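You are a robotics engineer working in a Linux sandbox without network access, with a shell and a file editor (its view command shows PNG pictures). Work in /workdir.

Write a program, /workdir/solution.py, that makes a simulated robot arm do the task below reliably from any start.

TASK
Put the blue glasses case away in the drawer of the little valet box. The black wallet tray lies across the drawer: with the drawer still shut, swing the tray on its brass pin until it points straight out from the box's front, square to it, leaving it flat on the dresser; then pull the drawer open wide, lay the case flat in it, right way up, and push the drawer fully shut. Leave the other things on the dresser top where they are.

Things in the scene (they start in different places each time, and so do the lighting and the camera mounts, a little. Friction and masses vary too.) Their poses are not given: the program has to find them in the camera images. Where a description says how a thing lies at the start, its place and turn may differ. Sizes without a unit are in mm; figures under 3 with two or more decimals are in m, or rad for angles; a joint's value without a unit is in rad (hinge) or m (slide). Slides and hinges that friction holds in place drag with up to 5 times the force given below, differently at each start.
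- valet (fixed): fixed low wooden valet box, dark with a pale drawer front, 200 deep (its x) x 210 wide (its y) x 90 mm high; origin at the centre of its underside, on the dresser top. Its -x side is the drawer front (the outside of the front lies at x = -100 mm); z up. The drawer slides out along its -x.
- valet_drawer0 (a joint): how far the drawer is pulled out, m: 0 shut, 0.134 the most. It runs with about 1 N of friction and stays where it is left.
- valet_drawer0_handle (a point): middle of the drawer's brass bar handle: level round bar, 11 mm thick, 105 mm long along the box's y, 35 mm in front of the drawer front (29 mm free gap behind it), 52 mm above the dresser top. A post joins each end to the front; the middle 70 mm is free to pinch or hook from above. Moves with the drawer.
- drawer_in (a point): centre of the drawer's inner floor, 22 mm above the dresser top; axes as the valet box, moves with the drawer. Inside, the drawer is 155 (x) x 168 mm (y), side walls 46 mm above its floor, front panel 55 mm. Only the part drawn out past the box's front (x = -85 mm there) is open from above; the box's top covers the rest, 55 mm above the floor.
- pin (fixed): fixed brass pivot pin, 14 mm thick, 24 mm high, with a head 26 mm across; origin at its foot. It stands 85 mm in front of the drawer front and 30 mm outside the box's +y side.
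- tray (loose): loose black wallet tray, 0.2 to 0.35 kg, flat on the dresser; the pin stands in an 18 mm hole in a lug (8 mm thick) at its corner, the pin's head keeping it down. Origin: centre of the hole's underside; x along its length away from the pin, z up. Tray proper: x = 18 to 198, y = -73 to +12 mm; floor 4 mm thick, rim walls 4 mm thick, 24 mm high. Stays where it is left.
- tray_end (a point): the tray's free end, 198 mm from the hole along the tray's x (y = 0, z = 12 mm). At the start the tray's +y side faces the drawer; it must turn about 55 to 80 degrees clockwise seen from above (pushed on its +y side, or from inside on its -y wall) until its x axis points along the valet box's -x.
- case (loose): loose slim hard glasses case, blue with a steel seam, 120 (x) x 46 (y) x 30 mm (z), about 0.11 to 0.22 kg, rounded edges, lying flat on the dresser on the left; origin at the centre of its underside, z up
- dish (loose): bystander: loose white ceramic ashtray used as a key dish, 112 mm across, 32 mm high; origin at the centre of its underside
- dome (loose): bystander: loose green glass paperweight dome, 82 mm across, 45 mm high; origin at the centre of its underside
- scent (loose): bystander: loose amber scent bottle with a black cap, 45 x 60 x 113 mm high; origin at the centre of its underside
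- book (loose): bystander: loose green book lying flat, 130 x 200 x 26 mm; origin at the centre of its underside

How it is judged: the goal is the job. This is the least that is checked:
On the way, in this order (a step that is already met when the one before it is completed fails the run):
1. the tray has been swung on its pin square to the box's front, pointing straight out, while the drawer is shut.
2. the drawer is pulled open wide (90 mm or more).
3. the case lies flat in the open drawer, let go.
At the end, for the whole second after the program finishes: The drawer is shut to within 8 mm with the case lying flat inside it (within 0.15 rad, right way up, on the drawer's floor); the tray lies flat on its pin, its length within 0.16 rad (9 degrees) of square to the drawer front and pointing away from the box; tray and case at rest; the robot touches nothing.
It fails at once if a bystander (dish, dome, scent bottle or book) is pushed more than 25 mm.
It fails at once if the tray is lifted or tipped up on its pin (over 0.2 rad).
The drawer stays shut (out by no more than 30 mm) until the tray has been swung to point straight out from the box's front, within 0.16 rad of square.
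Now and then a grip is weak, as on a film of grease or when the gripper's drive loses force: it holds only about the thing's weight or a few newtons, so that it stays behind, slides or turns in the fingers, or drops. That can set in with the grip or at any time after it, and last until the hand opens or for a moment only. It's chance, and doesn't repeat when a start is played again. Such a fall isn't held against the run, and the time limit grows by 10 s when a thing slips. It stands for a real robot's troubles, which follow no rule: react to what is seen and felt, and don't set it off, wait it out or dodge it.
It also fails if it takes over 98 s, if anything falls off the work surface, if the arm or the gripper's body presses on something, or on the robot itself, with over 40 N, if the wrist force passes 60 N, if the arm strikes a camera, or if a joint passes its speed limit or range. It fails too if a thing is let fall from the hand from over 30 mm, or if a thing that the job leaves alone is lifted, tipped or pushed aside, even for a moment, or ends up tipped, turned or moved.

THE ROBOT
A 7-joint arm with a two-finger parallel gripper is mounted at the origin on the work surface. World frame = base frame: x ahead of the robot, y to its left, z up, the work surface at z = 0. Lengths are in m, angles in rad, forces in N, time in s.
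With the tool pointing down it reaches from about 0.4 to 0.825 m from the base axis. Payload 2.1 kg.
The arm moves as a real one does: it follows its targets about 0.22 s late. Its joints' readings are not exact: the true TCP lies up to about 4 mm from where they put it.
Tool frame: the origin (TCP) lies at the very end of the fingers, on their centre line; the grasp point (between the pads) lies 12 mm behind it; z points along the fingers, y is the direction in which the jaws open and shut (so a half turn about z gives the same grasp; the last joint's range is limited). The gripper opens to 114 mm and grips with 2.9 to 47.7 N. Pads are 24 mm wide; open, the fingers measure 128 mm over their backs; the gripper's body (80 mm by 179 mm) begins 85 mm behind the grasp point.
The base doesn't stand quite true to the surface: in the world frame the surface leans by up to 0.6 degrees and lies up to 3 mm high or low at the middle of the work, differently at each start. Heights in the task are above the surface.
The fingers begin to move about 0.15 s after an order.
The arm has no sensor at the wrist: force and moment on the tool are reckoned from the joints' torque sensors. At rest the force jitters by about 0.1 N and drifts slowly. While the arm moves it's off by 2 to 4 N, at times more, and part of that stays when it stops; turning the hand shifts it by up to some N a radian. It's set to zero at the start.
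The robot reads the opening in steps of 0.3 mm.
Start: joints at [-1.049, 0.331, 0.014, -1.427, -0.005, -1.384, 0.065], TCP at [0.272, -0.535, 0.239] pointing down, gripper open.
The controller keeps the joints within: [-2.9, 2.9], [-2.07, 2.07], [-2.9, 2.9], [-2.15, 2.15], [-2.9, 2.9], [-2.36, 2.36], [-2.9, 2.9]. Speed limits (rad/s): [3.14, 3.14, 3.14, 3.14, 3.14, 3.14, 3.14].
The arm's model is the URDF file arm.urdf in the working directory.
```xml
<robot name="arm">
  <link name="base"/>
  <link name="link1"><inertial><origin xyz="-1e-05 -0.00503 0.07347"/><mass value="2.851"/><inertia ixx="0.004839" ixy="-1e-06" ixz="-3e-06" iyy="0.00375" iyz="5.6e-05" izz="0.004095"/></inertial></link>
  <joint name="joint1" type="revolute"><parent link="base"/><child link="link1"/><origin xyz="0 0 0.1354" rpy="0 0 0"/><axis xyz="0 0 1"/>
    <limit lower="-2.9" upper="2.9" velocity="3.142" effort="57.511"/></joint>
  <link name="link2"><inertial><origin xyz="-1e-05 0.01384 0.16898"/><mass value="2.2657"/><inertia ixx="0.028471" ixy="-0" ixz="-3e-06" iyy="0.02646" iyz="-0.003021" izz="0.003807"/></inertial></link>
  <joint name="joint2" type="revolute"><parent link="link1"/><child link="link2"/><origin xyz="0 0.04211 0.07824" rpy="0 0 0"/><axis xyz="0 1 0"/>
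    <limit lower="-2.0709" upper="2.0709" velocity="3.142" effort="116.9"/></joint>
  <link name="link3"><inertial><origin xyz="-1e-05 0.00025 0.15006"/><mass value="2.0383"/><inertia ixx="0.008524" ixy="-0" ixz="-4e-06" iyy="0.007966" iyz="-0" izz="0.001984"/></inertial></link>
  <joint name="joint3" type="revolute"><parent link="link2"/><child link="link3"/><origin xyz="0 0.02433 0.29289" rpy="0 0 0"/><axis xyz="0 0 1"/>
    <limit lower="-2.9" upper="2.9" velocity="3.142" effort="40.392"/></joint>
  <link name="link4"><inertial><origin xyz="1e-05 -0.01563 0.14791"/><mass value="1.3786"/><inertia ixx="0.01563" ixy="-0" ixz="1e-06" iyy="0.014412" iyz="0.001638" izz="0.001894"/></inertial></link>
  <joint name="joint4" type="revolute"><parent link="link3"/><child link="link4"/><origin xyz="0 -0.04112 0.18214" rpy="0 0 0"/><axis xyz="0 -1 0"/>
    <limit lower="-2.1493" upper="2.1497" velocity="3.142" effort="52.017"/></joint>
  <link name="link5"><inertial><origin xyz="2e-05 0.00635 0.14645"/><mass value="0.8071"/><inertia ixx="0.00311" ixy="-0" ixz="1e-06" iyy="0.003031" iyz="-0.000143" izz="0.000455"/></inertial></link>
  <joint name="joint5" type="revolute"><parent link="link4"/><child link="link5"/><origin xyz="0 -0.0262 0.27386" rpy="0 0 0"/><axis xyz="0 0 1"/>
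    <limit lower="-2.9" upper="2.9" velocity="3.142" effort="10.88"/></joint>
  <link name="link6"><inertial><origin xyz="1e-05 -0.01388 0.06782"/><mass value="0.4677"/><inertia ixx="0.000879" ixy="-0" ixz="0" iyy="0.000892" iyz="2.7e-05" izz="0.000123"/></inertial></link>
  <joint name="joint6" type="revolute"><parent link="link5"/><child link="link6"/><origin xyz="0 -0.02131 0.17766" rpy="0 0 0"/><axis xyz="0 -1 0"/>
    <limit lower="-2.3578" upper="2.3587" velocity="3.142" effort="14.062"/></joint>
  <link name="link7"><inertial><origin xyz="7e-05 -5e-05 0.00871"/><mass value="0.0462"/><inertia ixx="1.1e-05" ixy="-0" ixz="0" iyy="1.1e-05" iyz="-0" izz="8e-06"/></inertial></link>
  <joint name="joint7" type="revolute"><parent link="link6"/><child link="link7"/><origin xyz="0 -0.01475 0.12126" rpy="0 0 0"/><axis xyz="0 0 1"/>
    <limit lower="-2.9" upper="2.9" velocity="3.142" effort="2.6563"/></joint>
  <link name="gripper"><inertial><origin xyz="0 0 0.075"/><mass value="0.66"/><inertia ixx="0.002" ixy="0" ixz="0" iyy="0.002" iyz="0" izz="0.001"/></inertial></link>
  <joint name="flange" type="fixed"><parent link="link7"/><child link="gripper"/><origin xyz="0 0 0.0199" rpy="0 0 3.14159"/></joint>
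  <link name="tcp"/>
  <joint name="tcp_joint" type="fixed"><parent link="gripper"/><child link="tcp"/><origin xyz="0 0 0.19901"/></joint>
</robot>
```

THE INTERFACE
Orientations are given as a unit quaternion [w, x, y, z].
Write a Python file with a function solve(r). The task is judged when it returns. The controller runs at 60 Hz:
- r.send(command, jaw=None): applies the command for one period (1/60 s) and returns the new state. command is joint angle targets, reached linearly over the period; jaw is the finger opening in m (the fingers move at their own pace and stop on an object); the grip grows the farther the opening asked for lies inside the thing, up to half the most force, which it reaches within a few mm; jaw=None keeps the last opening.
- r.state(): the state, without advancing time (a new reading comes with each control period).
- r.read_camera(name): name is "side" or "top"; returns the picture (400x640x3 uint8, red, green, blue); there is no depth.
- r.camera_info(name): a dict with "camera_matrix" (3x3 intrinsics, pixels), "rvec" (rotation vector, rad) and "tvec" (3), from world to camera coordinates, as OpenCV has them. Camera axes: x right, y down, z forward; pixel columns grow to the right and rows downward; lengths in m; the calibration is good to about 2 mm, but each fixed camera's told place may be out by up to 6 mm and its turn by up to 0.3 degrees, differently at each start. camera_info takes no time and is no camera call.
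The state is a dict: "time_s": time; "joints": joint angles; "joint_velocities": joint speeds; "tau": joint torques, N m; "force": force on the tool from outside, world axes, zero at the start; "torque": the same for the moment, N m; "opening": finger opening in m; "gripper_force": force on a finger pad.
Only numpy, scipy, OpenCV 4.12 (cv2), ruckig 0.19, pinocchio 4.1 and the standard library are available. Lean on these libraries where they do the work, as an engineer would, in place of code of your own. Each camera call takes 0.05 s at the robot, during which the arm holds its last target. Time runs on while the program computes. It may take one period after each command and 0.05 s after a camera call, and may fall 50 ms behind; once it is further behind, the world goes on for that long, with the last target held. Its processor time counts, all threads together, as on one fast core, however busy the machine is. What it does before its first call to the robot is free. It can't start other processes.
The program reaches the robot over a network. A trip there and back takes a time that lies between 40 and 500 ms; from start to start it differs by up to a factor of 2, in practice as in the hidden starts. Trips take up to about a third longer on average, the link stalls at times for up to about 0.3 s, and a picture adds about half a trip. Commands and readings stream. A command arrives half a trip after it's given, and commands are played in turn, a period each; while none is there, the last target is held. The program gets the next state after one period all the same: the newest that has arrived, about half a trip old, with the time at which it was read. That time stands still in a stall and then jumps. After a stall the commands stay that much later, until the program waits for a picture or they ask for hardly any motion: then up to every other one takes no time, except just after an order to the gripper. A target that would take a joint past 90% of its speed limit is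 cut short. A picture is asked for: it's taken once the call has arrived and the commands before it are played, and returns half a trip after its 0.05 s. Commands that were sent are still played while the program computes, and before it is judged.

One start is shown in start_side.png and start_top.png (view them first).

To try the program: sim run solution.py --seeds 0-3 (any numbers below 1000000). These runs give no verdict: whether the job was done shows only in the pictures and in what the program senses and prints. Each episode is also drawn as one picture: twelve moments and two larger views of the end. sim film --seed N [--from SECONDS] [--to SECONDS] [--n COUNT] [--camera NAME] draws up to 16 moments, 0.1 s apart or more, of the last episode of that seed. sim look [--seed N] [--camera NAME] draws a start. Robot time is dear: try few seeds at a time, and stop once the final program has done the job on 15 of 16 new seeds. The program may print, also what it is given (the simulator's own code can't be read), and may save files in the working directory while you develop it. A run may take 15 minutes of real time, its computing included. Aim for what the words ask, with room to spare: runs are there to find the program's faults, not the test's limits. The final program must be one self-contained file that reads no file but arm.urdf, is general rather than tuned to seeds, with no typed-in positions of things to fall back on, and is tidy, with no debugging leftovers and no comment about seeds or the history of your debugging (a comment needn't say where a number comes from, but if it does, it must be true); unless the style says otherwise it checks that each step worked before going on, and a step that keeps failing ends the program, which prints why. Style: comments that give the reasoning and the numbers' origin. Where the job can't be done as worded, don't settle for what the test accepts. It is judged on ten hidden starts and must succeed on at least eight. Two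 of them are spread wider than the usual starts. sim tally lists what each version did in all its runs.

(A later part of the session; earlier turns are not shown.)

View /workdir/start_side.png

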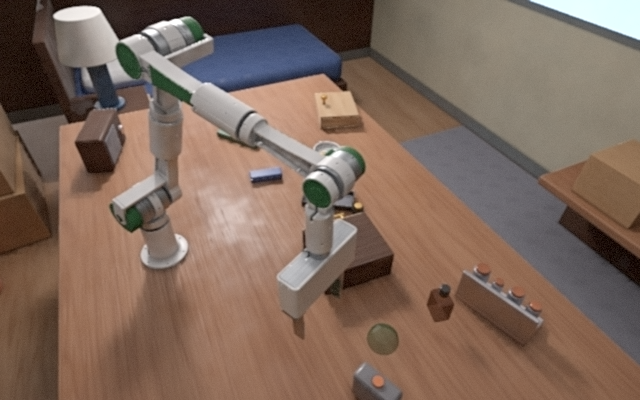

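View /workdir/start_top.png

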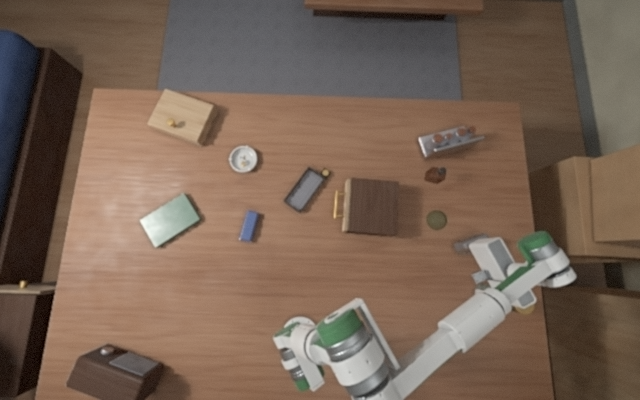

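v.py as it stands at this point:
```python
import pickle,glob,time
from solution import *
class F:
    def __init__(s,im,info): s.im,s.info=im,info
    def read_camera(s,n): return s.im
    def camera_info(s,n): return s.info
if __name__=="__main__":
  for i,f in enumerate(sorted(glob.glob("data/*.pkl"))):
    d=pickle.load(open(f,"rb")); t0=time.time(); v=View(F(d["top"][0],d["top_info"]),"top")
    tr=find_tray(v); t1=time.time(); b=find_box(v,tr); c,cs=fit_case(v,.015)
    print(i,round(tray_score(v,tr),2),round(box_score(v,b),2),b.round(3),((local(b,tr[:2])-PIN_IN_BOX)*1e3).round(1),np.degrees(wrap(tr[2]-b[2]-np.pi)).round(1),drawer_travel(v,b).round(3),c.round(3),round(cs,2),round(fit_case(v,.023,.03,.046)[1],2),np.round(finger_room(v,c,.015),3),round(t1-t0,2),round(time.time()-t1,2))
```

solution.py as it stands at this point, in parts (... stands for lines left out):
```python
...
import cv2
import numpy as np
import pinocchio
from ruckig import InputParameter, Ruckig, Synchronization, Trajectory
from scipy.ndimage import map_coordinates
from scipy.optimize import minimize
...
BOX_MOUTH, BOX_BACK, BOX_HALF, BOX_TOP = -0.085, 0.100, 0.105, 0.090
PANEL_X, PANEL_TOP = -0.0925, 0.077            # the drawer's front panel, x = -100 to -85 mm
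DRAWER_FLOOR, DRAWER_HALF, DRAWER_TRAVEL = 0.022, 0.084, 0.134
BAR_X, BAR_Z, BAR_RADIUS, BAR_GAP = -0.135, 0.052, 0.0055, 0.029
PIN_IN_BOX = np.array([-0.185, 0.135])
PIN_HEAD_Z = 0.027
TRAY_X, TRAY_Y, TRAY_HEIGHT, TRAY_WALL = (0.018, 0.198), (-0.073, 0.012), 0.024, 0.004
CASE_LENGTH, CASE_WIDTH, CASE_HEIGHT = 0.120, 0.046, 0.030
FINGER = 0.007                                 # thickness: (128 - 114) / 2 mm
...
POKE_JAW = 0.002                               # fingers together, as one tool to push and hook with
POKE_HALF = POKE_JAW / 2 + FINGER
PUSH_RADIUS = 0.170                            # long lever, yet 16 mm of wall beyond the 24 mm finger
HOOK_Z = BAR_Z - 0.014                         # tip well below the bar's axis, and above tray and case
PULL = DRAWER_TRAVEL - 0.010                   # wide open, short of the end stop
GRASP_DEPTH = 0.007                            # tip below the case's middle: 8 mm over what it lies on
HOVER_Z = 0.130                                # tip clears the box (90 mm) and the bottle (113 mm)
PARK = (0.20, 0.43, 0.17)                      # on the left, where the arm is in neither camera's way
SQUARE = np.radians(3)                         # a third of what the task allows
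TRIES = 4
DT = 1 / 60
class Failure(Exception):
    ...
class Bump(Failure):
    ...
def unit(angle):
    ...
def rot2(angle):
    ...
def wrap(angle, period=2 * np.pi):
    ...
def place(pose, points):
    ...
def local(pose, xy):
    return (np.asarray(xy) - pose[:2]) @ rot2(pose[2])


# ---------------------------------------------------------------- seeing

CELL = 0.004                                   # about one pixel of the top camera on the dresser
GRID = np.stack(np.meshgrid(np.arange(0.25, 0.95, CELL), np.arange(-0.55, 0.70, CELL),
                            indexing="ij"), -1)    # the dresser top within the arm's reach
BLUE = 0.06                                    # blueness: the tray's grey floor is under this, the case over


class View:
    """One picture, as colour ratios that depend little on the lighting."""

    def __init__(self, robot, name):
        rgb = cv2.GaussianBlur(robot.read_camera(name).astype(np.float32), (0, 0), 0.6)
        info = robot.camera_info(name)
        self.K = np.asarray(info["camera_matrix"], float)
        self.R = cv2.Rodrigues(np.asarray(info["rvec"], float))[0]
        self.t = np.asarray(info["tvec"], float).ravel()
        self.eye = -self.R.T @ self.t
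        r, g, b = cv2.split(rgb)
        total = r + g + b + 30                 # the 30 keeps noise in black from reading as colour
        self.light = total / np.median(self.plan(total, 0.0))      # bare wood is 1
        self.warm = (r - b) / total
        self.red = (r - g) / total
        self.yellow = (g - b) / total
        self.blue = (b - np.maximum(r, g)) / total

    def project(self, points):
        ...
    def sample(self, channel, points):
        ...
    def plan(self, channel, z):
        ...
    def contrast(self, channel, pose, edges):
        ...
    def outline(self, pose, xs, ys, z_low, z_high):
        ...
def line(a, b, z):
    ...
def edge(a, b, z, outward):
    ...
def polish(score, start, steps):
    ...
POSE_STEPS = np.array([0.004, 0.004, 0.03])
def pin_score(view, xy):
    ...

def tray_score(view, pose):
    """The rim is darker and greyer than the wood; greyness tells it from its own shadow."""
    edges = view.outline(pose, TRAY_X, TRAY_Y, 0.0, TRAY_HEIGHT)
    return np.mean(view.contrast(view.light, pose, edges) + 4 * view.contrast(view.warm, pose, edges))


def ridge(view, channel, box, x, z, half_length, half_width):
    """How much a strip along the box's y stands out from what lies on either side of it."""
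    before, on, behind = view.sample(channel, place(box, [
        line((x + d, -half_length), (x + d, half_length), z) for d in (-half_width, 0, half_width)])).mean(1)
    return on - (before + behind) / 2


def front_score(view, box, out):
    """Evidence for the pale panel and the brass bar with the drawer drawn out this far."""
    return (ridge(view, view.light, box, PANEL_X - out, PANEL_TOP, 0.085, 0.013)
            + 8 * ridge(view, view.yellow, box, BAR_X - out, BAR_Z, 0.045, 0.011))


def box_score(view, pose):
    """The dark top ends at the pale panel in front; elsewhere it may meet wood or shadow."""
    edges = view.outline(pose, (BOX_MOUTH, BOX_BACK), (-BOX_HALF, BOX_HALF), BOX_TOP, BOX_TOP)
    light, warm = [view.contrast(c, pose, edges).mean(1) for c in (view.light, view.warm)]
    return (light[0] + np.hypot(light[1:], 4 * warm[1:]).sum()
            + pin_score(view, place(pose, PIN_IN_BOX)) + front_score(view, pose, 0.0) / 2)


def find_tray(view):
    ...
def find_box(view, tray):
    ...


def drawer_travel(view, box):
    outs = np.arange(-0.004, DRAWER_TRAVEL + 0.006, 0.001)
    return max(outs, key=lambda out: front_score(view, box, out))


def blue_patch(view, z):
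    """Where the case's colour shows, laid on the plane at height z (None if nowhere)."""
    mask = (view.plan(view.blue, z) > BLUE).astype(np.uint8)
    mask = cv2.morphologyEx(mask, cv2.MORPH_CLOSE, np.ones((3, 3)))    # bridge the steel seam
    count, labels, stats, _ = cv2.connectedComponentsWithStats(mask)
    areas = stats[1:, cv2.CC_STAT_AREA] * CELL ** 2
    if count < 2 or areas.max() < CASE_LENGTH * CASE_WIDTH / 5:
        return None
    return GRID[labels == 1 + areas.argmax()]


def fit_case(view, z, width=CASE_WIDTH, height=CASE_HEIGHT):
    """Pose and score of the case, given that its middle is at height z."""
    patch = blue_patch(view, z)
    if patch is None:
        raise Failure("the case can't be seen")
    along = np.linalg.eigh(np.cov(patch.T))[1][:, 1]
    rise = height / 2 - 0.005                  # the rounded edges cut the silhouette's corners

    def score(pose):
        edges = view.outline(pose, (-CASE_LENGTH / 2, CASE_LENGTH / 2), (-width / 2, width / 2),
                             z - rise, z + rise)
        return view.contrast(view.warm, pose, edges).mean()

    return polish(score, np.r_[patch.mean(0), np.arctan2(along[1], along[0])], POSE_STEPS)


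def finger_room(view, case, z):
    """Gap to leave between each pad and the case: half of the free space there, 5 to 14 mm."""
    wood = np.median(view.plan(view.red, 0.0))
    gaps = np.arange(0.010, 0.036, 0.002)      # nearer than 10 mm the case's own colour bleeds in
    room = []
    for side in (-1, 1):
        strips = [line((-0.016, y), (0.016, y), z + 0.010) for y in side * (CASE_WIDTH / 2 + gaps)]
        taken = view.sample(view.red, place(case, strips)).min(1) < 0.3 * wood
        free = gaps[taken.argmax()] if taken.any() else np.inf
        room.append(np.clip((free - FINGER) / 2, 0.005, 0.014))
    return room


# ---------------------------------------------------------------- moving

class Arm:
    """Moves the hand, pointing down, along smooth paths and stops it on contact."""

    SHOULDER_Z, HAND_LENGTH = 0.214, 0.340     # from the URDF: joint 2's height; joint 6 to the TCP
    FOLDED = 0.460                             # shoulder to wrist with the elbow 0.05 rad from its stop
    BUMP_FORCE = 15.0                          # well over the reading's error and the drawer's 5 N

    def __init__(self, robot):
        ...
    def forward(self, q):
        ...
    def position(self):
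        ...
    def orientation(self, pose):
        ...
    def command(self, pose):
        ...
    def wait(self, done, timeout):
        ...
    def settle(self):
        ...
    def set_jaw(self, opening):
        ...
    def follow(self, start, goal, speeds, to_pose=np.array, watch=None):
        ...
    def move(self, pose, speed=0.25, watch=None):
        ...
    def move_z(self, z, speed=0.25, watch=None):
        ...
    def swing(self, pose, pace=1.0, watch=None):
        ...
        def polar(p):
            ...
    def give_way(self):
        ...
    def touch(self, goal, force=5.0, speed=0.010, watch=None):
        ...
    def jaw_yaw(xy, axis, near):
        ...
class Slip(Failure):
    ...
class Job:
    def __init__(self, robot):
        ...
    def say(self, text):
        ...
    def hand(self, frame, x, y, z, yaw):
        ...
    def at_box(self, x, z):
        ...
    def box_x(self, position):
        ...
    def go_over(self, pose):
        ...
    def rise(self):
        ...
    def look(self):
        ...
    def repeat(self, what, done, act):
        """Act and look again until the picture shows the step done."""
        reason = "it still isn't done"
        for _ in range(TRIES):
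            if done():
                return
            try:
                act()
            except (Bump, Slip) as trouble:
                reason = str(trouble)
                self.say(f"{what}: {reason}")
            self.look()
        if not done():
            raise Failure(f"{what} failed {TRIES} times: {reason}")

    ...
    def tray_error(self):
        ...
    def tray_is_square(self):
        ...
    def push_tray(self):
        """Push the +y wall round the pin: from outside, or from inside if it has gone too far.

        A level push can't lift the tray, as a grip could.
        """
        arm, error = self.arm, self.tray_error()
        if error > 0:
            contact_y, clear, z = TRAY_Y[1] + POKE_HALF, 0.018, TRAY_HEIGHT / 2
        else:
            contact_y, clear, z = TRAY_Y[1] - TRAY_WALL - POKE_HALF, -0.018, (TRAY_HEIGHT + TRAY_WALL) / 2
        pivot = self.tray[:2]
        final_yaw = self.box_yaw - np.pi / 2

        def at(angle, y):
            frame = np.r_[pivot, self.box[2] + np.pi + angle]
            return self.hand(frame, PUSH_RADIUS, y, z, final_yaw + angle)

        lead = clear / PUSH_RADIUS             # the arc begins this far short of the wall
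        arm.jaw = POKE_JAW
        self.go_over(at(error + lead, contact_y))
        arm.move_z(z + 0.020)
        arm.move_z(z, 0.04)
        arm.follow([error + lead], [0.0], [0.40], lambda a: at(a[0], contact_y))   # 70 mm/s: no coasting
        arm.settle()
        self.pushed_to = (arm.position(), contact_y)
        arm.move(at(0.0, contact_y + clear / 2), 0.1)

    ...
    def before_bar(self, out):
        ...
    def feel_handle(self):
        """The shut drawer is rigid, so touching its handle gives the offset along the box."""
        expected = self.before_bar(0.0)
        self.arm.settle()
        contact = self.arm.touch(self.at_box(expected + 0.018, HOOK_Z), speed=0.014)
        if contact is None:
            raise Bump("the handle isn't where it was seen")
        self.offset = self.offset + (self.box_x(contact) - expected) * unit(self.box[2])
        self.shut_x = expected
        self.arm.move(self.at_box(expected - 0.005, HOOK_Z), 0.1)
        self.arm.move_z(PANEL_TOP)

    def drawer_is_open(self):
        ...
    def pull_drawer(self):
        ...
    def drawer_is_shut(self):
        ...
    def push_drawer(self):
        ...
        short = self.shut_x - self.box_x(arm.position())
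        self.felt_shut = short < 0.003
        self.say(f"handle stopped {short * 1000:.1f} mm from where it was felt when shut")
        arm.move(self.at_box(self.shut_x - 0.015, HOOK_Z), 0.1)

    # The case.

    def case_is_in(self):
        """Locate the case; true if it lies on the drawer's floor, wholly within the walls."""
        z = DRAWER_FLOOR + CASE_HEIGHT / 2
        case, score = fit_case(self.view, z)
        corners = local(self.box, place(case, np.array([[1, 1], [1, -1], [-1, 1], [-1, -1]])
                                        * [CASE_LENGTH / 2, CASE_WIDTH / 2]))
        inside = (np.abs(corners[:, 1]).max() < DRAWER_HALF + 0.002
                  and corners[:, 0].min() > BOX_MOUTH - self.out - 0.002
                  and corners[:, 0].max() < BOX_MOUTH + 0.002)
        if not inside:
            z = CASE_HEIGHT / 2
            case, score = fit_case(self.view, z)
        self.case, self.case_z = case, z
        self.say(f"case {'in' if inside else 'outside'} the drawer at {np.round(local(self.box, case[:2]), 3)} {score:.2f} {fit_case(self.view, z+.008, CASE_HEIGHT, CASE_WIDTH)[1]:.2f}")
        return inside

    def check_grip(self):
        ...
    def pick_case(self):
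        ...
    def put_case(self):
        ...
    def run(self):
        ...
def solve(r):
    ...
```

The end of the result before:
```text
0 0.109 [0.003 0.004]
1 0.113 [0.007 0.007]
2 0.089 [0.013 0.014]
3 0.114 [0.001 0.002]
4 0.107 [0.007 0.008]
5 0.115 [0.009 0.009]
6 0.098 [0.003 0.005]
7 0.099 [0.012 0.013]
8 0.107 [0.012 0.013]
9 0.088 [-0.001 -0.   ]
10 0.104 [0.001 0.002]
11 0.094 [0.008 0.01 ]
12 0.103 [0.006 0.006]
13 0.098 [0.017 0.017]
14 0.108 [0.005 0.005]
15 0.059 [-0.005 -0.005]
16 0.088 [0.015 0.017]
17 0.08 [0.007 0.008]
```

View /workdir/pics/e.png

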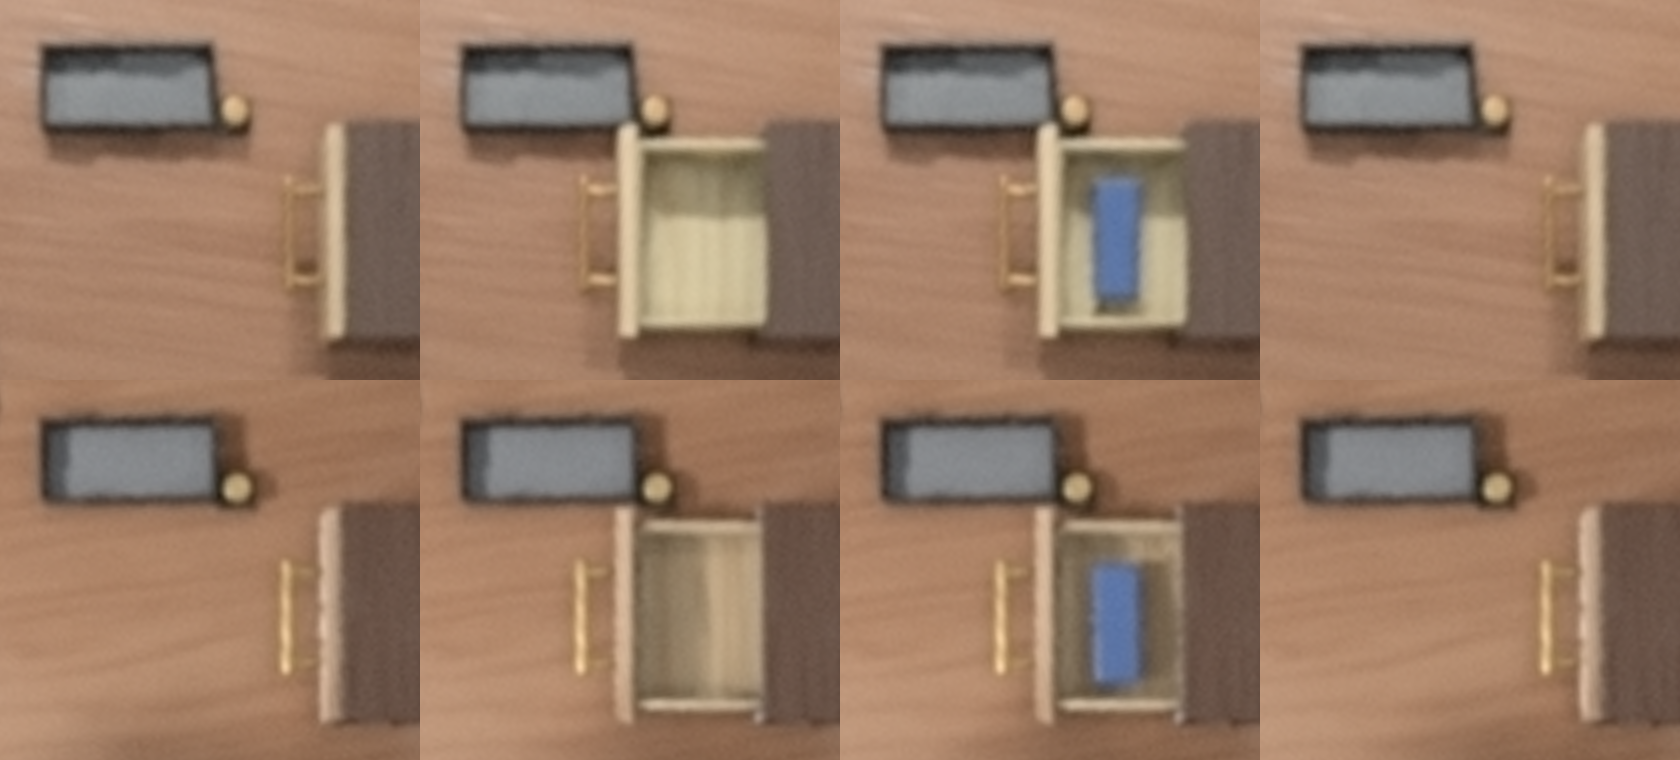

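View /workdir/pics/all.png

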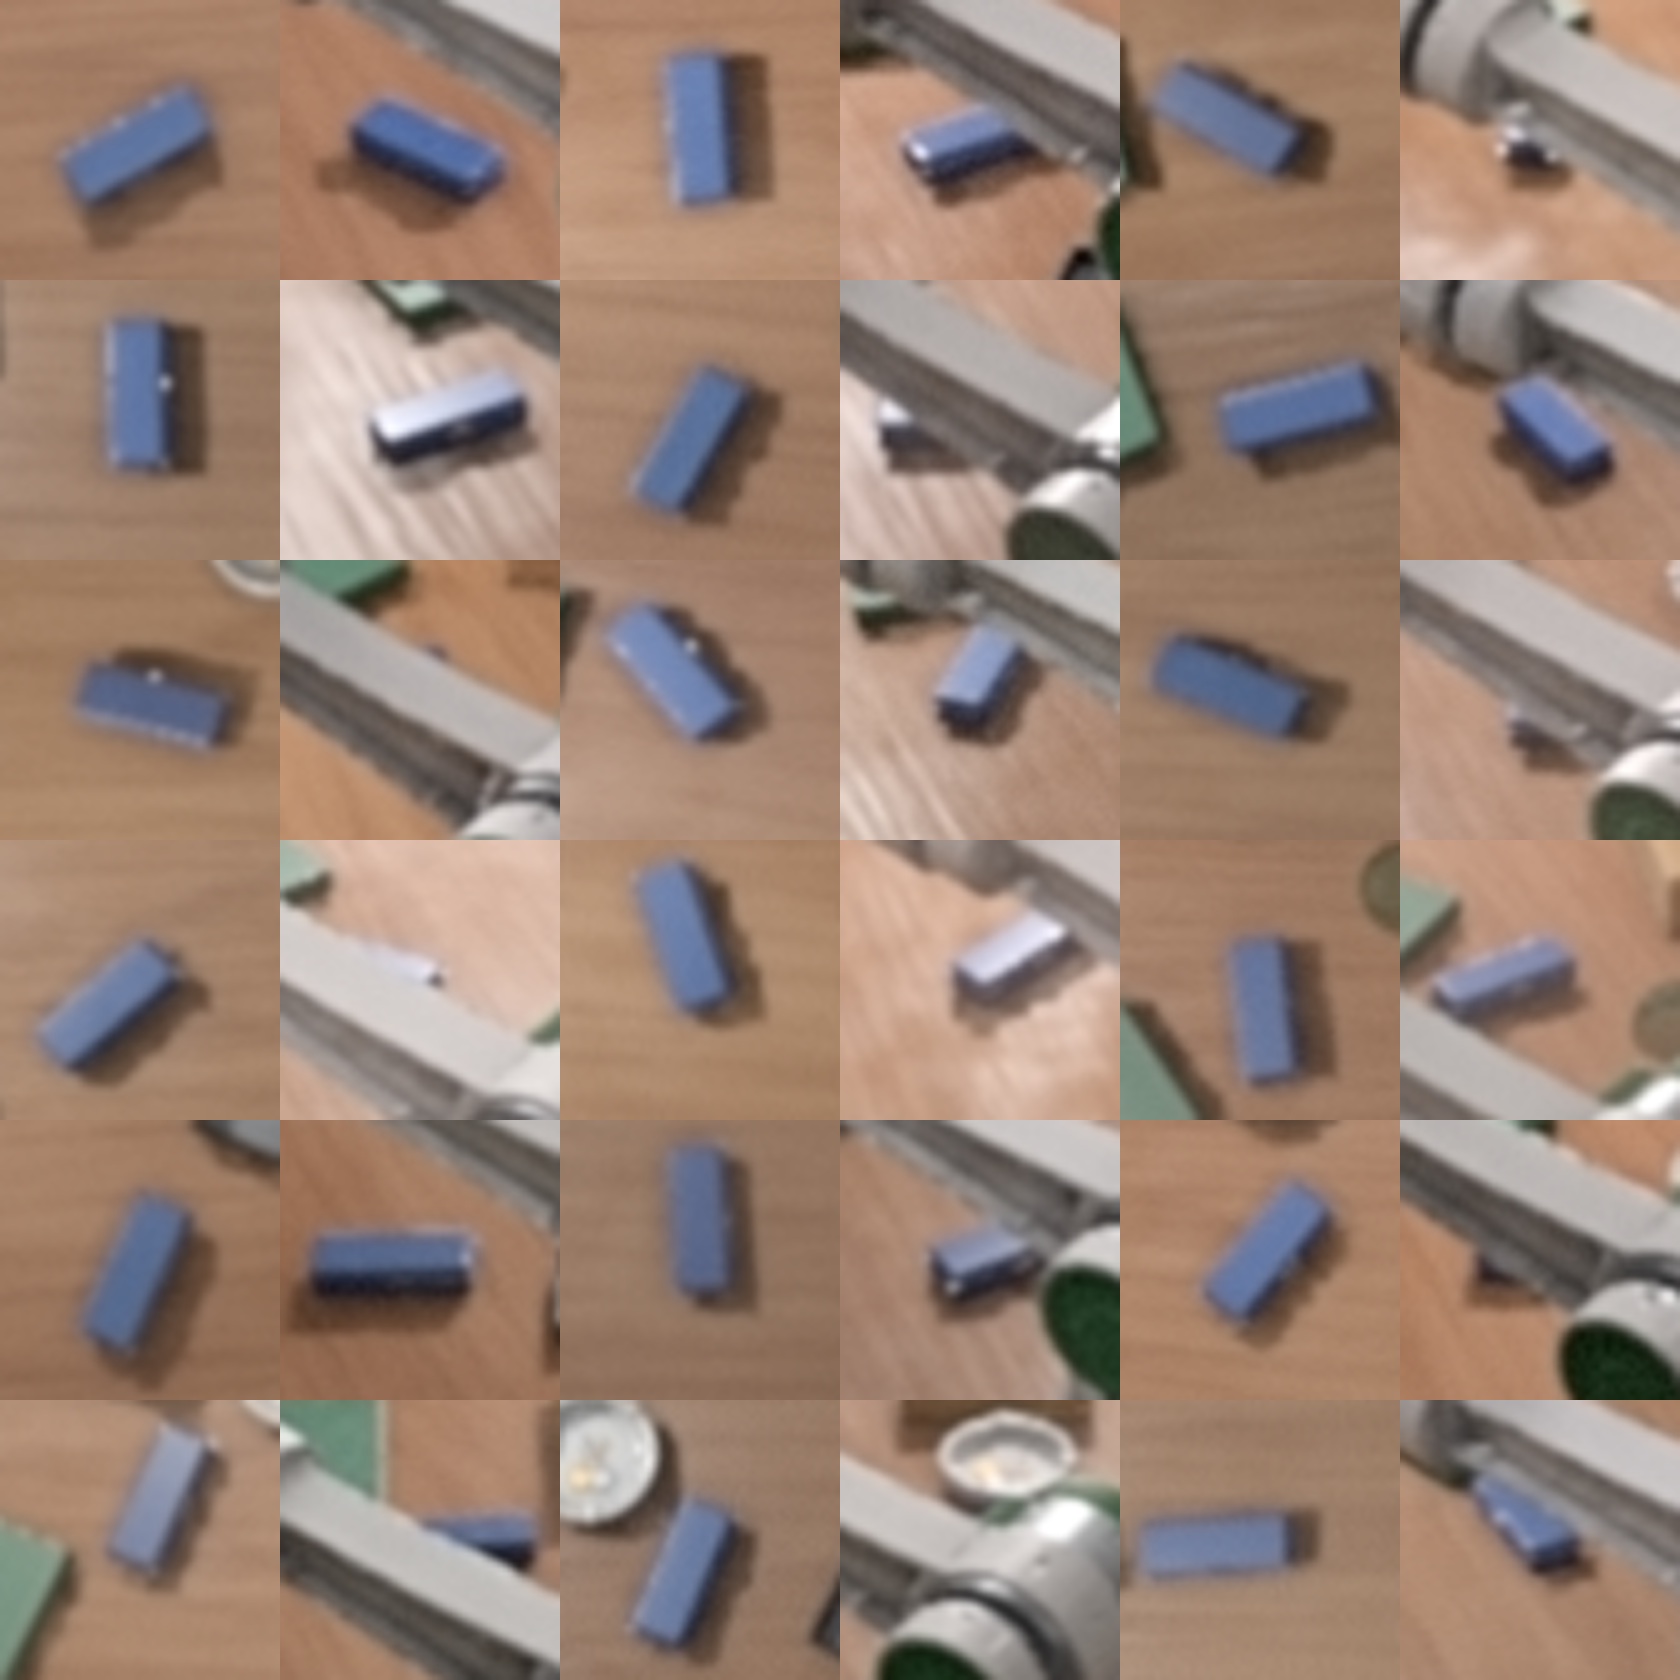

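```bash
cd /workdir; cat > v2.py <<'E'
from v import *
np.set_printoptions(linewidth=220,suppress=True)
def rep(v,b,lo):
    outs=np.arange(-.01,.14,.001)
    a=[ridge(v,v.light,b,PANEL_X-o,PANEL_TOP,.085,.013) for o in outs]; y=[8*ridge(v,v.yellow,b,BAR_X-o,BAR_Z,.045,.011) for o in outs]
    l=[ridge(v,v.light,b,BAR_X-o,BAR_Z,.045,.011) for o in outs]
    e=[v.contrast(v.light,b,edge((BOX_MOUTH-o,-.075),(BOX_MOUTH-o,.075),PANEL_TOP,(-1,0))).mean() for o in outs]
    w=np.abs(outs-lo)<.015
    return [(int(round(outs[w][np.argmax(np.array(s)[w])]*1e3)),round(float(np.max(np.array(s)[w])),2),round(float(np.max(np.array(s)[~w])),2)) for s in (a,y,l,e)]
for i,f in enumerate(sorted(glob.glob("data/*.pkl"))):
    d=pickle.load(open(f,"rb")); v=View(F(d["top"][0],d["top_info"]),"top"); b=find_box(v,find_tray(v)); print(i,rep(v,b,0),drawer_travel(v,b).round(3))
for f in glob.glob("logs/*"):
    log,ims=pickle.load(open(f,"rb")); v=View(F(*ims[0][2:]),"top"); b=find_box(v,find_tray(v)); print(rep(View(F(*ims[-2][2:]),"top"),b,.124))
    for q,j,s in log[::12]:
        if s["gripper_force"]>0 and f==glob.glob("logs/*")[0]: print(round(s["time_s"],2),j,s["opening"],round(s["gripper_force"],1),s["force"].round(1))
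E
python3 v2.py
```

```text
0 [(-1, 0.42, 0.04), (-4, 0.06, 0.04), (15, 0.02, 0.05), (-1, 0.41, 0.05)] -0.001
1 [(2, 0.37, 0.2), (-10, 0.13, 0.03), (0, 0.31, 0.04), (-2, 0.31, 0.21)] 0.005
2 [(3, 0.44, 0.3), (-9, 0.18, 0.07), (3, 0.47, 0.04), (-1, 0.34, 0.3)] 0.007
3 [(5, 0.28, 0.29), (-10, 0.14, 0.04), (-1, 0.45, 0.06), (-3, 0.32, 0.29)] 0.008
4 [(0, 0.28, 0.19), (-10, 0.13, 0.04), (-1, 0.3, 0.06), (-1, 0.22, 0.2)] 0.003
5 [(1, 0.42, 0.24), (-9, 0.16, 0.03), (1, 0.37, 0.07), (0, 0.36, 0.25)] -0.001
6 [(3, 0.31, 0.04), (-4, 0.08, 0.1), (14, 0.02, 0.07), (-1, 0.29, 0.08)] 0.001
7 [(1, 0.4, 0.2), (-8, 0.14, 0.03), (1, 0.31, 0.05), (0, 0.34, 0.21)] -0.001
8 [(3, 0.4, 0.28), (-10, 0.13, 0.04), (-2, 0.43, 0.06), (-4, 0.39, 0.29)] 0.006
9 [(3, 0.26, 0.3), (8, 0.15, 0.02), (-2, 0.47, 0.04), (-3, 0.32, 0.3)] 0.007
10 [(1, 0.31, 0.29), (6, 0.15, 0.06), (-5, 0.46, 0.05), (-5, 0.28, 0.29)] 0.004
11 [(3, 0.36, 0.23), (-9, 0.15, 0.03), (1, 0.37, 0.04), (-1, 0.3, 0.24)] 0.006
12 [(2, 0.3, 0.16), (7, 0.08, 0.05), (-2, 0.25, 0.06), (-1, 0.22, 0.17)] 0.003
13 [(3, 0.35, 0.26), (-10, 0.14, 0.06), (0, 0.43, 0.07), (-2, 0.31, 0.26)] 0.007
14 [(1, 0.31, 0.18), (-10, 0.12, 0.07), (0, 0.28, 0.06), (0, 0.3, 0.19)] 0.004
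15 [(1, 0.37, 0.16), (-8, 0.11, 0.06), (1, 0.26, 0.06), (0, 0.37, 0.18)] 0.0
16 [(2, 0.32, 0.29), (-10, 0.16, 0.03), (0, 0.45, 0.04), (-2, 0.26, 0.3)] 0.006
17 [(2, 0.31, 0.13), (-10, 0.07, 0.05), (-3, 0.2, 0.06), (-4, 0.28, 0.14)] 0.004
[(122, 0.43, 0.17), (114, 0.13, 0.28), (124, 0.34, 0.37), (122, 0.41, 0.2)]
4.76 0.002 0.001869 0.3 [-3.  -0.8 -1. ]
4.96 0.002 0.001869 0.3 [-3.7  0.1 -1.1]
5.16 0.002 0.001869 0.3 [-3.8 -0.8  0.2]
5.36 0.002 0.001869 0.3 [-2.4  0.3  0.3]
5.55 0.002 0.001869 0.3 [-1.6  0.3  0.2]
5.76 0.002 0.001869 0.4 [-1.4  0.5 -0. ]
5.95 0.002 0.001869 0.4 [-0.5 -0.6 -0.4]
6.15 0.002 0.001869 0.4 [-0.2  0.5 -0. ]
6.36 0.002 0.001869 0.4 [ 0.2 -0.1  0.4]
6.56 0.002 0.001869 0.4 [-0.6 -0.5 -0.2]
6.76 0.002 0.001869 0.4 [-0.7  0.  -0.2]
6.94 0.002 0.001869 0.4 [ 0.3 -0.6  0.6]
7.16 0.002 0.001869 0.3 [ 0.9 -0.8  0.8]
7.35 0.002 0.001869 0.2 [ 2.  -1.6 -1.4]
7.56 0.002 0.001869 0.2 [ 2.6 -1.1 -1.3]
7.74 0.002 0.001869 0.2 [ 2.9 -0.6 -1.7]
7.96 0.002 0.001869 0.0 [ 3.1 -0.9 -1.2]
14.51 0.002 0.001869 0.2 [ 2.8 -2.2 -0.1]
14.72 0.002 0.001869 0.2 [ 2.8 -1.6 -1.5]
14.92 0.002 0.001869 0.2 [ 3.4 -1.7 -1.4]
15.12 0.002 0.001869 0.2 [ 2.7 -1.6 -1.6]
23.06 0.002 0.001869 2.6 [-4.5  4.9 -0.8]
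23.26 0.002 0.001869 4.0 [-4.6  8.  -0.3]
23.45 0.002 0.001869 4.3 [-4.6  8.5 -0.2]
23.66 0.002 0.001869 0.7 [-4.9  0.5 -1.7]
26.46 0.002 0.001869 1.2 [-6.  -4.5 -1.1]
26.66 0.002 0.001869 3.2 [-6.  -4.5 -0.3]
26.85 0.002 0.001869 7.9 [-5.3 -2.9 -3.5]
26.92 0.002 0.001869 3.4 [-5.4 -2.7 -0.9]
27.26 0.002 0.001869 2.5 [-4.8 -5.9  1. ]
27.46 0.002 0.001869 2.6 [-7.7 -6.   4.4]
27.66 0.002 0.001869 2.6 [-8.  -5.8  3.2]
27.85 0.002 0.001869 2.5 [-8.6 -5.6  4.1]
28.06 0.002 0.001869 2.4 [-8.8 -5.6  3.2]
28.25 0.002 0.001869 2.2 [-8.8 -5.1  2.9]
28.42 0.002 0.001869 0.9 [-6.9 -2.5 -0. ]
28.42 0.002 0.001869 0.9 [-6.9 -2.5 -0. ]
35.38 0.034 0.046190999999999996 23.6 [-5.9 -1.9  0.4]
35.57 0.034 0.046190999999999996 23.6 [-6.  -2.2  0.5]
35.77 0.034 0.046190999999999996 23.6 [-5.8 -2.1  0.5]
35.97 0.034 0.046190999999999996 23.6 [-5.7 -2.1 -2. ]
36.17 0.034 0.046190999999999996 23.6 [-4.1 -1.4 -1.9]
36.38 0.034 0.046190999999999996 23.6 [-6.6 -3.1 -2.4]
36.58 0.034 0.046190999999999996 23.6 [-6.2 -1.7 -1.3]
36.77 0.034 0.046190999999999996 23.6 [-6.7 -1.7 -2.6]
36.98 0.034 0.046190999999999996 23.6 [-6.4 -0.9 -2.1]
37.17 0.034 0.046190999999999996 23.6 [-6.  -1.6 -2.7]
37.38 0.034 0.046190999999999996 23.6 [-4.5 -1.6 -1.8]
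37.58 0.034 0.046190999999999996 23.6 [-5.3 -1.9 -2.3]
37.77 0.034 0.046190999999999996 23.6 [-5.4 -1.2 -2.4]
37.98 0.034 0.046190999999999996 23.6 [-4.4 -2.4 -3.4]
38.17 0.034 0.046190999999999996 23.6 [-4.3 -2.7 -2.2]
38.37 0.034 0.046190999999999996 23.6 [-4.1 -2.1 -0.9]
38.58 0.034 0.046190999999999996 23.6 [-4.7 -1.4 -1.8]
38.77 0.034 0.046190999999999996 23.6 [-5.  -1.9 -2.3]
38.96 0.034 0.046190999999999996 23.6 [-4.6  0.3 -2.2]
39.16 0.034 0.046190999999999996 23.6 [-5.5  0.9 -1.6]
39.38 0.034 0.046190999999999996 23.6 [-5.7  0.6 -1.7]
39.58 0.034 0.046190999999999996 23.6 [-5.2  0.7 -1.7]
39.77 0.034 0.046190999999999996 23.6 [-5.5  0.3 -0.9]
39.98 0.034 0.046190999999999996 23.6 [-5.1  0.2 -1.7]
40.17 0.034 0.046190999999999996 23.6 [-5.1  0.2 -2. ]
40.38 0.034 0.046190999999999996 23.6 [-5.  -0.2 -1.8]
40.57 0.034 0.046190999999999996 23.6 [-5.2  0.5 -1.7]
40.77 0.034 0.046190999999999996 23.6 [-5.4  0.5 -1.5]
40.98 0.034 0.046190999999999996 23.6 [-6.   0.4 -1.1]
41.17 0.034 0.046190999999999996 23.6 [-5.   0.1 -1.8]
41.37 0.034 0.046190999999999996 23.6 [-4.7  0.  -0.5]
41.58 0.064 0.046190999999999996 23.6 [-5.7  1.  12.7]
47.73 0.002 0.001869 2.6 [-5.8  5.8 -1.7]
47.93 0.002 0.001869 2.4 [-2.2  4.6 -5. ]
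48.12 0.002 0.001869 2.4 [-4.6  3.9 -5.5]
48.32 0.002 0.001869 2.4 [-3.9  3.  -4.4]
48.53 0.002 0.001869 2.4 [-3.2  3.5 -5.5]
48.73 0.002 0.001869 2.4 [-2.3  5.1 -4.2]
48.93 0.002 0.001869 2.4 [-2.2  4.6 -5.4]
49.12 0.002 0.001869 2.3 [-3.4  3.4 -3.5]
49.33 0.002 0.001869 2.2 [-2.2  3.8 -3.7]
49.51 0.002 0.001869 2.3 [-2.6  3.6 -4.8]
49.73 0.002 0.001869 2.3 [-2.1  3.9 -4.8]
49.93 0.002 0.001869 2.3 [-1.9  2.9 -4.7]
50.12 0.002 0.001869 2.3 [-1.5  3.3 -4.9]
50.33 0.002 0.001869 2.3 [-1.7  3.6 -4.8]
50.53 0.002 0.001869 2.3 [-2.   4.1 -5.6]
50.73 0.002 0.001869 2.3 [-2.2  3.5 -5. ]
50.93 0.002 0.001869 4.2 [-1.8  7.5 -4.9]
51.13 0.002 0.001869 4.9 [-1.7  8.6 -4.7]
51.33 0.002 0.001869 4.9 [-1.7  8.9 -4.7]
51.53 0.002 0.001869 4.9 [-1.8  9.  -4.7]
51.73 0.002 0.001869 1.5 [-2.7  1.7 -4. ]
[(123, 0.4, 0.14), (119, 0.08, 0.23), (124, 0.02, 0.33), (121, 0.28, 0.24)]
```

```bash
cd /workdir; python3 - <<'E'
s=open("solution.py").read()
def rep(a,b):
    global s
    assert s.count(a)==1,(s.count(a),a); s=s.replace(a,b)
def between(a,b,new):
    global s
    i=s.index(a); j=s.index(b,i); s=s[:i]+new+s[j:]
rep('''BLUE = 0.06                                    # blueness: the tray's grey floor is under this, the case over
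''','')
rep('''        self.yellow = (g - b) / total
        self.blue = (b - np.maximum(r, g)) / total
''','''        self.blue = (b - np.maximum(r, g)) / wood                  # not a ratio: glare leaves it as it is
''')
rep('''        self.light = total / np.median(self.plan(total, 0.0))      # bare wood is 1
''','''        wood = np.median(self.plan(total, 0.0))
        self.light = total / wood
''')
rep('"""One picture, as colour ratios that depend little on the lighting."""','"""One picture, as measures of colour that depend little on the lighting."""')
between("def ridge(","def box_score",'''def ridge(view, box, x, z, half_length, half_width):
    """How much brighter a strip along the box's y is than what lies on either side of it."""
    strips = [line((x + d, -half_length), (x + d, half_length), z) for d in (-half_width, 0, half_width)]
    before, on, behind = view.sample(view.light, place(box, strips)).mean(1)
    return on - (before + behind) / 2


def front_score(view, box, out):
    """Evidence for the pale panel and the shiny bar with the drawer drawn out this far."""
    return (ridge(view, box, PANEL_X - out, PANEL_TOP, 0.085, 0.013)
            + ridge(view, box, BAR_X - out, BAR_Z, 0.045, 0.011))


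''')
between("def blue_patch","def finger_room",'''def blue_patch(view, z):
    """The bluest patch on the dresser, as points on the plane at height z."""
    blue = cv2.blur(view.plan(view.blue, z), (3, 3))           # the blur bridges the steel seam
    if blue.max() < 0.03:                      # the tray's grey floor stays under 0.02
        raise Failure("the case can't be seen")
    _, labels = cv2.connectedComponents((blue > 0.35 * blue.max()).astype(np.uint8))
    return GRID[labels == labels.flat[blue.argmax()]]


def case_score(view, pose, z, width=CASE_WIDTH):
    """Everything the case can lie on or against is warmer in colour than it is."""
    rise = CASE_HEIGHT / 2 - 0.005             # the rounded edges cut the silhouette's corners
    edges = view.outline(pose, (-CASE_LENGTH / 2, CASE_LENGTH / 2), (-width / 2, width / 2),
                         z - rise, z + rise)
    return view.contrast(view.warm, pose, edges).mean()


def find_case(view, z):
    """The case's pose and its width from above, given that its middle is at height z."""
    patch = blue_patch(view, z)
    along = np.linalg.eigh(np.cov(patch.T))[1][:, 1]
    start = np.r_[patch.mean(0), np.arctan2(along[1], along[0]), CASE_WIDTH - 0.005]
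    fit, _ = polish(lambda p: case_score(view, p[:3], z, p[3]), start, np.r_[POSE_STEPS, 0.006])
    return fit[:3], fit[3]


def case_height(top, side, pin):
    """Height of the case's middle: slide it along the top camera's ray until the side view agrees.

    The pin's head shows in both pictures, which takes out the disagreement between the cameras.
    """
    nearby = [pin + (dx, dy) for dx in np.arange(-3, 4) * CELL for dy in np.arange(-3, 4) * CELL]
    shift = polish(lambda xy: pin_score(side, xy), max(nearby, key=lambda xy: pin_score(side, xy)),
                   POSE_STEPS[:2])[0] - pin
    low = CASE_HEIGHT / 2
    case, _ = find_case(top, low)

    def agreement(z):
        xy = case[:2] + (top.eye[:2] - case[:2]) * (z - low) / (top.eye[2] - low)
        return case_score(side, np.r_[xy + shift, case[2]], z)

    return max(np.arange(0.0, BOX_TOP + CASE_HEIGHT, 0.001), key=agreement)


''')
rep("BUMP_FORCE = 15.0 ","BUMP_FORCE = 20.0 ")
rep("TRAY_Y[1] + POKE_HALF, 0.018,","TRAY_Y[1] + POKE_HALF, 0.022,")
rep("- POKE_HALF, -0.018,","- POKE_HALF, -0.016,")
between("    def case_is_in","    def run(",'''    def within_drawer(self, case):
        corners = local(self.box, place(case, np.array([[1, 1], [1, -1], [-1, 1], [-1, -1]])
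                                        * [CASE_LENGTH / 2, CASE_WIDTH / 2]))
        margin = 0.005                         # the error of the two fits together
        return (np.abs(corners[:, 1]).max() < DRAWER_HALF + margin
                and corners[:, 0].min() > BOX_MOUTH - self.out - margin
                and corners[:, 0].max() < BOX_MOUTH + 0.015)

    def case_is_in(self):
        """Locate the case; true if it lies flat on the drawer's floor."""
        z = DRAWER_FLOOR + CASE_HEIGHT / 2
        case, width = find_case(self.view, z)
        inside = self.within_drawer(case)
        if not inside:
            z = CASE_HEIGHT / 2
        h = case_height(self.view, View(self.robot, "side"), place(self.box, PIN_IN_BOX))
        self.case, width = find_case(self.view, z)
        self.case_z = z
        self.say(f"case {'in' if inside else 'outside'} the drawer at {np.round(local(self.box, case[:2]), 3)} w {width:.3f} h {h:.3f}")
        return inside

    def check_grip(self):
        state = self.arm.state
        if state["opening"] < CASE_WIDTH - 0.004 and state["gripper_force"] < 1.0:
            raise Slip("the case has left the fingers")

    def pick_case(self):
        arm = self.arm
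        right, left = finger_room(self.view, self.case, self.case_z)
        z = self.case_z - GRASP_DEPTH
        yaw = Arm.jaw_yaw(self.case, self.case[2] + np.pi / 2, self.box_yaw)
        grasp = self.hand(self.case, 0.0, (left - right) / 2, z, yaw)
        arm.jaw = CASE_WIDTH + left + right
        self.go_over(grasp)
        arm.move_z(z + 0.040)
        arm.settle()
        arm.move_z(z, 0.04)
        arm.settle()
        arm.jaw = CASE_HEIGHT - 0.010
        arm.wait(lambda: arm.state["gripper_force"] > 15, 1.2)
        arm.wait(lambda: False, 0.15)
        self.check_grip()

    def put_case(self):
        arm = self.arm
        self.pick_case()
        rest_z = DRAWER_FLOOR + CASE_HEIGHT / 2 - GRASP_DEPTH
        carry_z = PANEL_TOP + 0.035
        middle = BOX_MOUTH - self.out / 2
        arm.move_z(carry_z, 0.15, self.check_grip)
        arm.swing(self.at_box(middle, carry_z), 0.7, self.check_grip)
        arm.move_z(rest_z + 0.014, 0.10, self.check_grip)
        arm.settle()
        contact = arm.touch(self.at_box(middle, rest_z - 0.012), watch=self.check_grip)
        self.say(f"{contact} {self.offset}")
        arm.set_jaw(CASE_WIDTH + 0.018)

''')
rep("            self.look()\n","                self.arm.settle()\n            self.look()\n")
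open("solution.py","w").write(s)
s=open("v.py").read()
rep("c,cs=fit_case(v,.015)","c,cs=find_case(v,.015)"); rep("round(cs,2),round(fit_case(v,.023,.03,.046)[1],2)","round(cs,3),cv2.blur(v.plan(v.blue,.015),(3,3)).max().round(3),v.sample(v.blue,place(tr,line((.04,-.03),(.18,-.03),.004))).max().round(3)")
open("v.py","w").write(s)
E
python3 v.py
```

```text
0 0.33 1.47 [ 0.579 -0.288 -1.436] [ 3.3 -1.3] 69.6 -0.001 [0.401 0.195 2.073] 0.047 0.105 0.005 [0.014 0.014] 0.25 0.12
1 0.38 1.45 [ 0.423 -0.21  -1.722] [5.3 2.5] 56.9 0.001 [ 0.473  0.297 -3.059] 0.045 0.121 0.007 [0.014 0.014] 0.27 0.12
2 0.37 1.53 [ 0.501 -0.192 -1.691] [4.  1.6] 60.6 0.002 [0.47  0.39  0.964] 0.045 0.096 0.015 [0.014 0.014] 0.26 0.12
3 0.31 1.41 [ 0.546 -0.347 -1.54 ] [5.5 1.2] 68.7 0.0 [ 0.435  0.274 -3.068] 0.047 0.12 0.002 [0.014 0.014] 0.27 0.13
4 0.34 1.12 [ 0.527 -0.188 -1.728] [2.9 5.8] 69.2 0.0 [0.456 0.249 2.754] 0.043 0.109 0.009 [0.014 0.014] 0.27 0.13
5 0.33 1.53 [ 0.501 -0.134 -1.638] [ 5.9 -2.3] 61.5 0.001 [0.428 0.366 1.717] 0.047 0.122 0.011 [0.014 0.014] 0.26 0.12
6 0.28 1.03 [ 0.504 -0.305 -1.605] [4.3 2.4] 76.5 0.003 [0.538 0.34  1.341] 0.046 0.088 0.005 [0.014 0.014] 0.25 0.13
7 0.36 1.32 [ 0.521 -0.142 -1.643] [4.4 3.4] 63.4 0.0 [0.443 0.363 0.849] 0.049 0.114 0.015 [0.014 0.014] 0.25 0.12
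8 0.35 1.48 [ 0.493 -0.275 -1.488] [5.1 3.7] 63.4 0.0 [0.472 0.234 1.204] 0.046 0.103 0.014 [0.014 0.014] 0.26 0.12
9 0.31 1.31 [ 0.559 -0.343 -1.483] [ 5.1 -0.4] 58.4 0.0 [0.522 0.335 2.29 ] 0.045 0.094 -0.0 [0.014 0.014] 0.27 0.12
10 0.34 1.33 [ 0.45  -0.366 -1.705] [5.  0.4] 68.7 0.0 [ 0.388  0.31  -2.708] 0.044 0.104 0.002 [0.014 0.014] 0.27 0.13
11 0.31 1.37 [ 0.476 -0.21  -1.682] [4.  1.9] 64.9 0.001 [ 0.582  0.376 -2.967] 0.044 0.102 0.01 [0.014 0.014] 0.25 0.12
12 0.33 1.38 [ 0.512 -0.206 -1.671] [ 6. -1.] 69.0 0.0 [0.408 0.165 2.657] 0.045 0.097 0.007 [0.014 0.014] 0.26 0.11
13 0.29 1.28 [ 0.503 -0.286 -1.64 ] [4.4 0.2] 75.5 0.001 [ 0.499  0.169 -3.058] 0.044 0.094 0.019 [0.014 0.014] 0.25 0.12
14 0.34 1.5 [ 0.52  -0.217 -1.616] [ 6.5 -1.5] 71.8 0.0 [0.502 0.235 2.594] 0.044 0.11 0.006 [0.014 0.014] 0.25 0.11
15 0.27 1.49 [ 0.483 -0.15  -1.701] [ 4.4 -0.5] 75.5 0.001 [0.591 0.408 2.826] 0.042 0.065 -0.005 [0.014 0.014] 0.25 0.12
16 0.35 1.48 [ 0.593 -0.206 -1.458] [4.8 0.1] 58.6 0.0 [0.613 0.245 2.813] 0.047 0.101 0.019 [0.014 0.014] 0.25 0.12
17 0.28 1.02 [ 0.545 -0.282 -1.623] [4.3 4.9] 71.3 0.0 [0.45  0.401 1.658] 0.043 0.087 0.008 [0.014 0.014] 0.26 0.11
```

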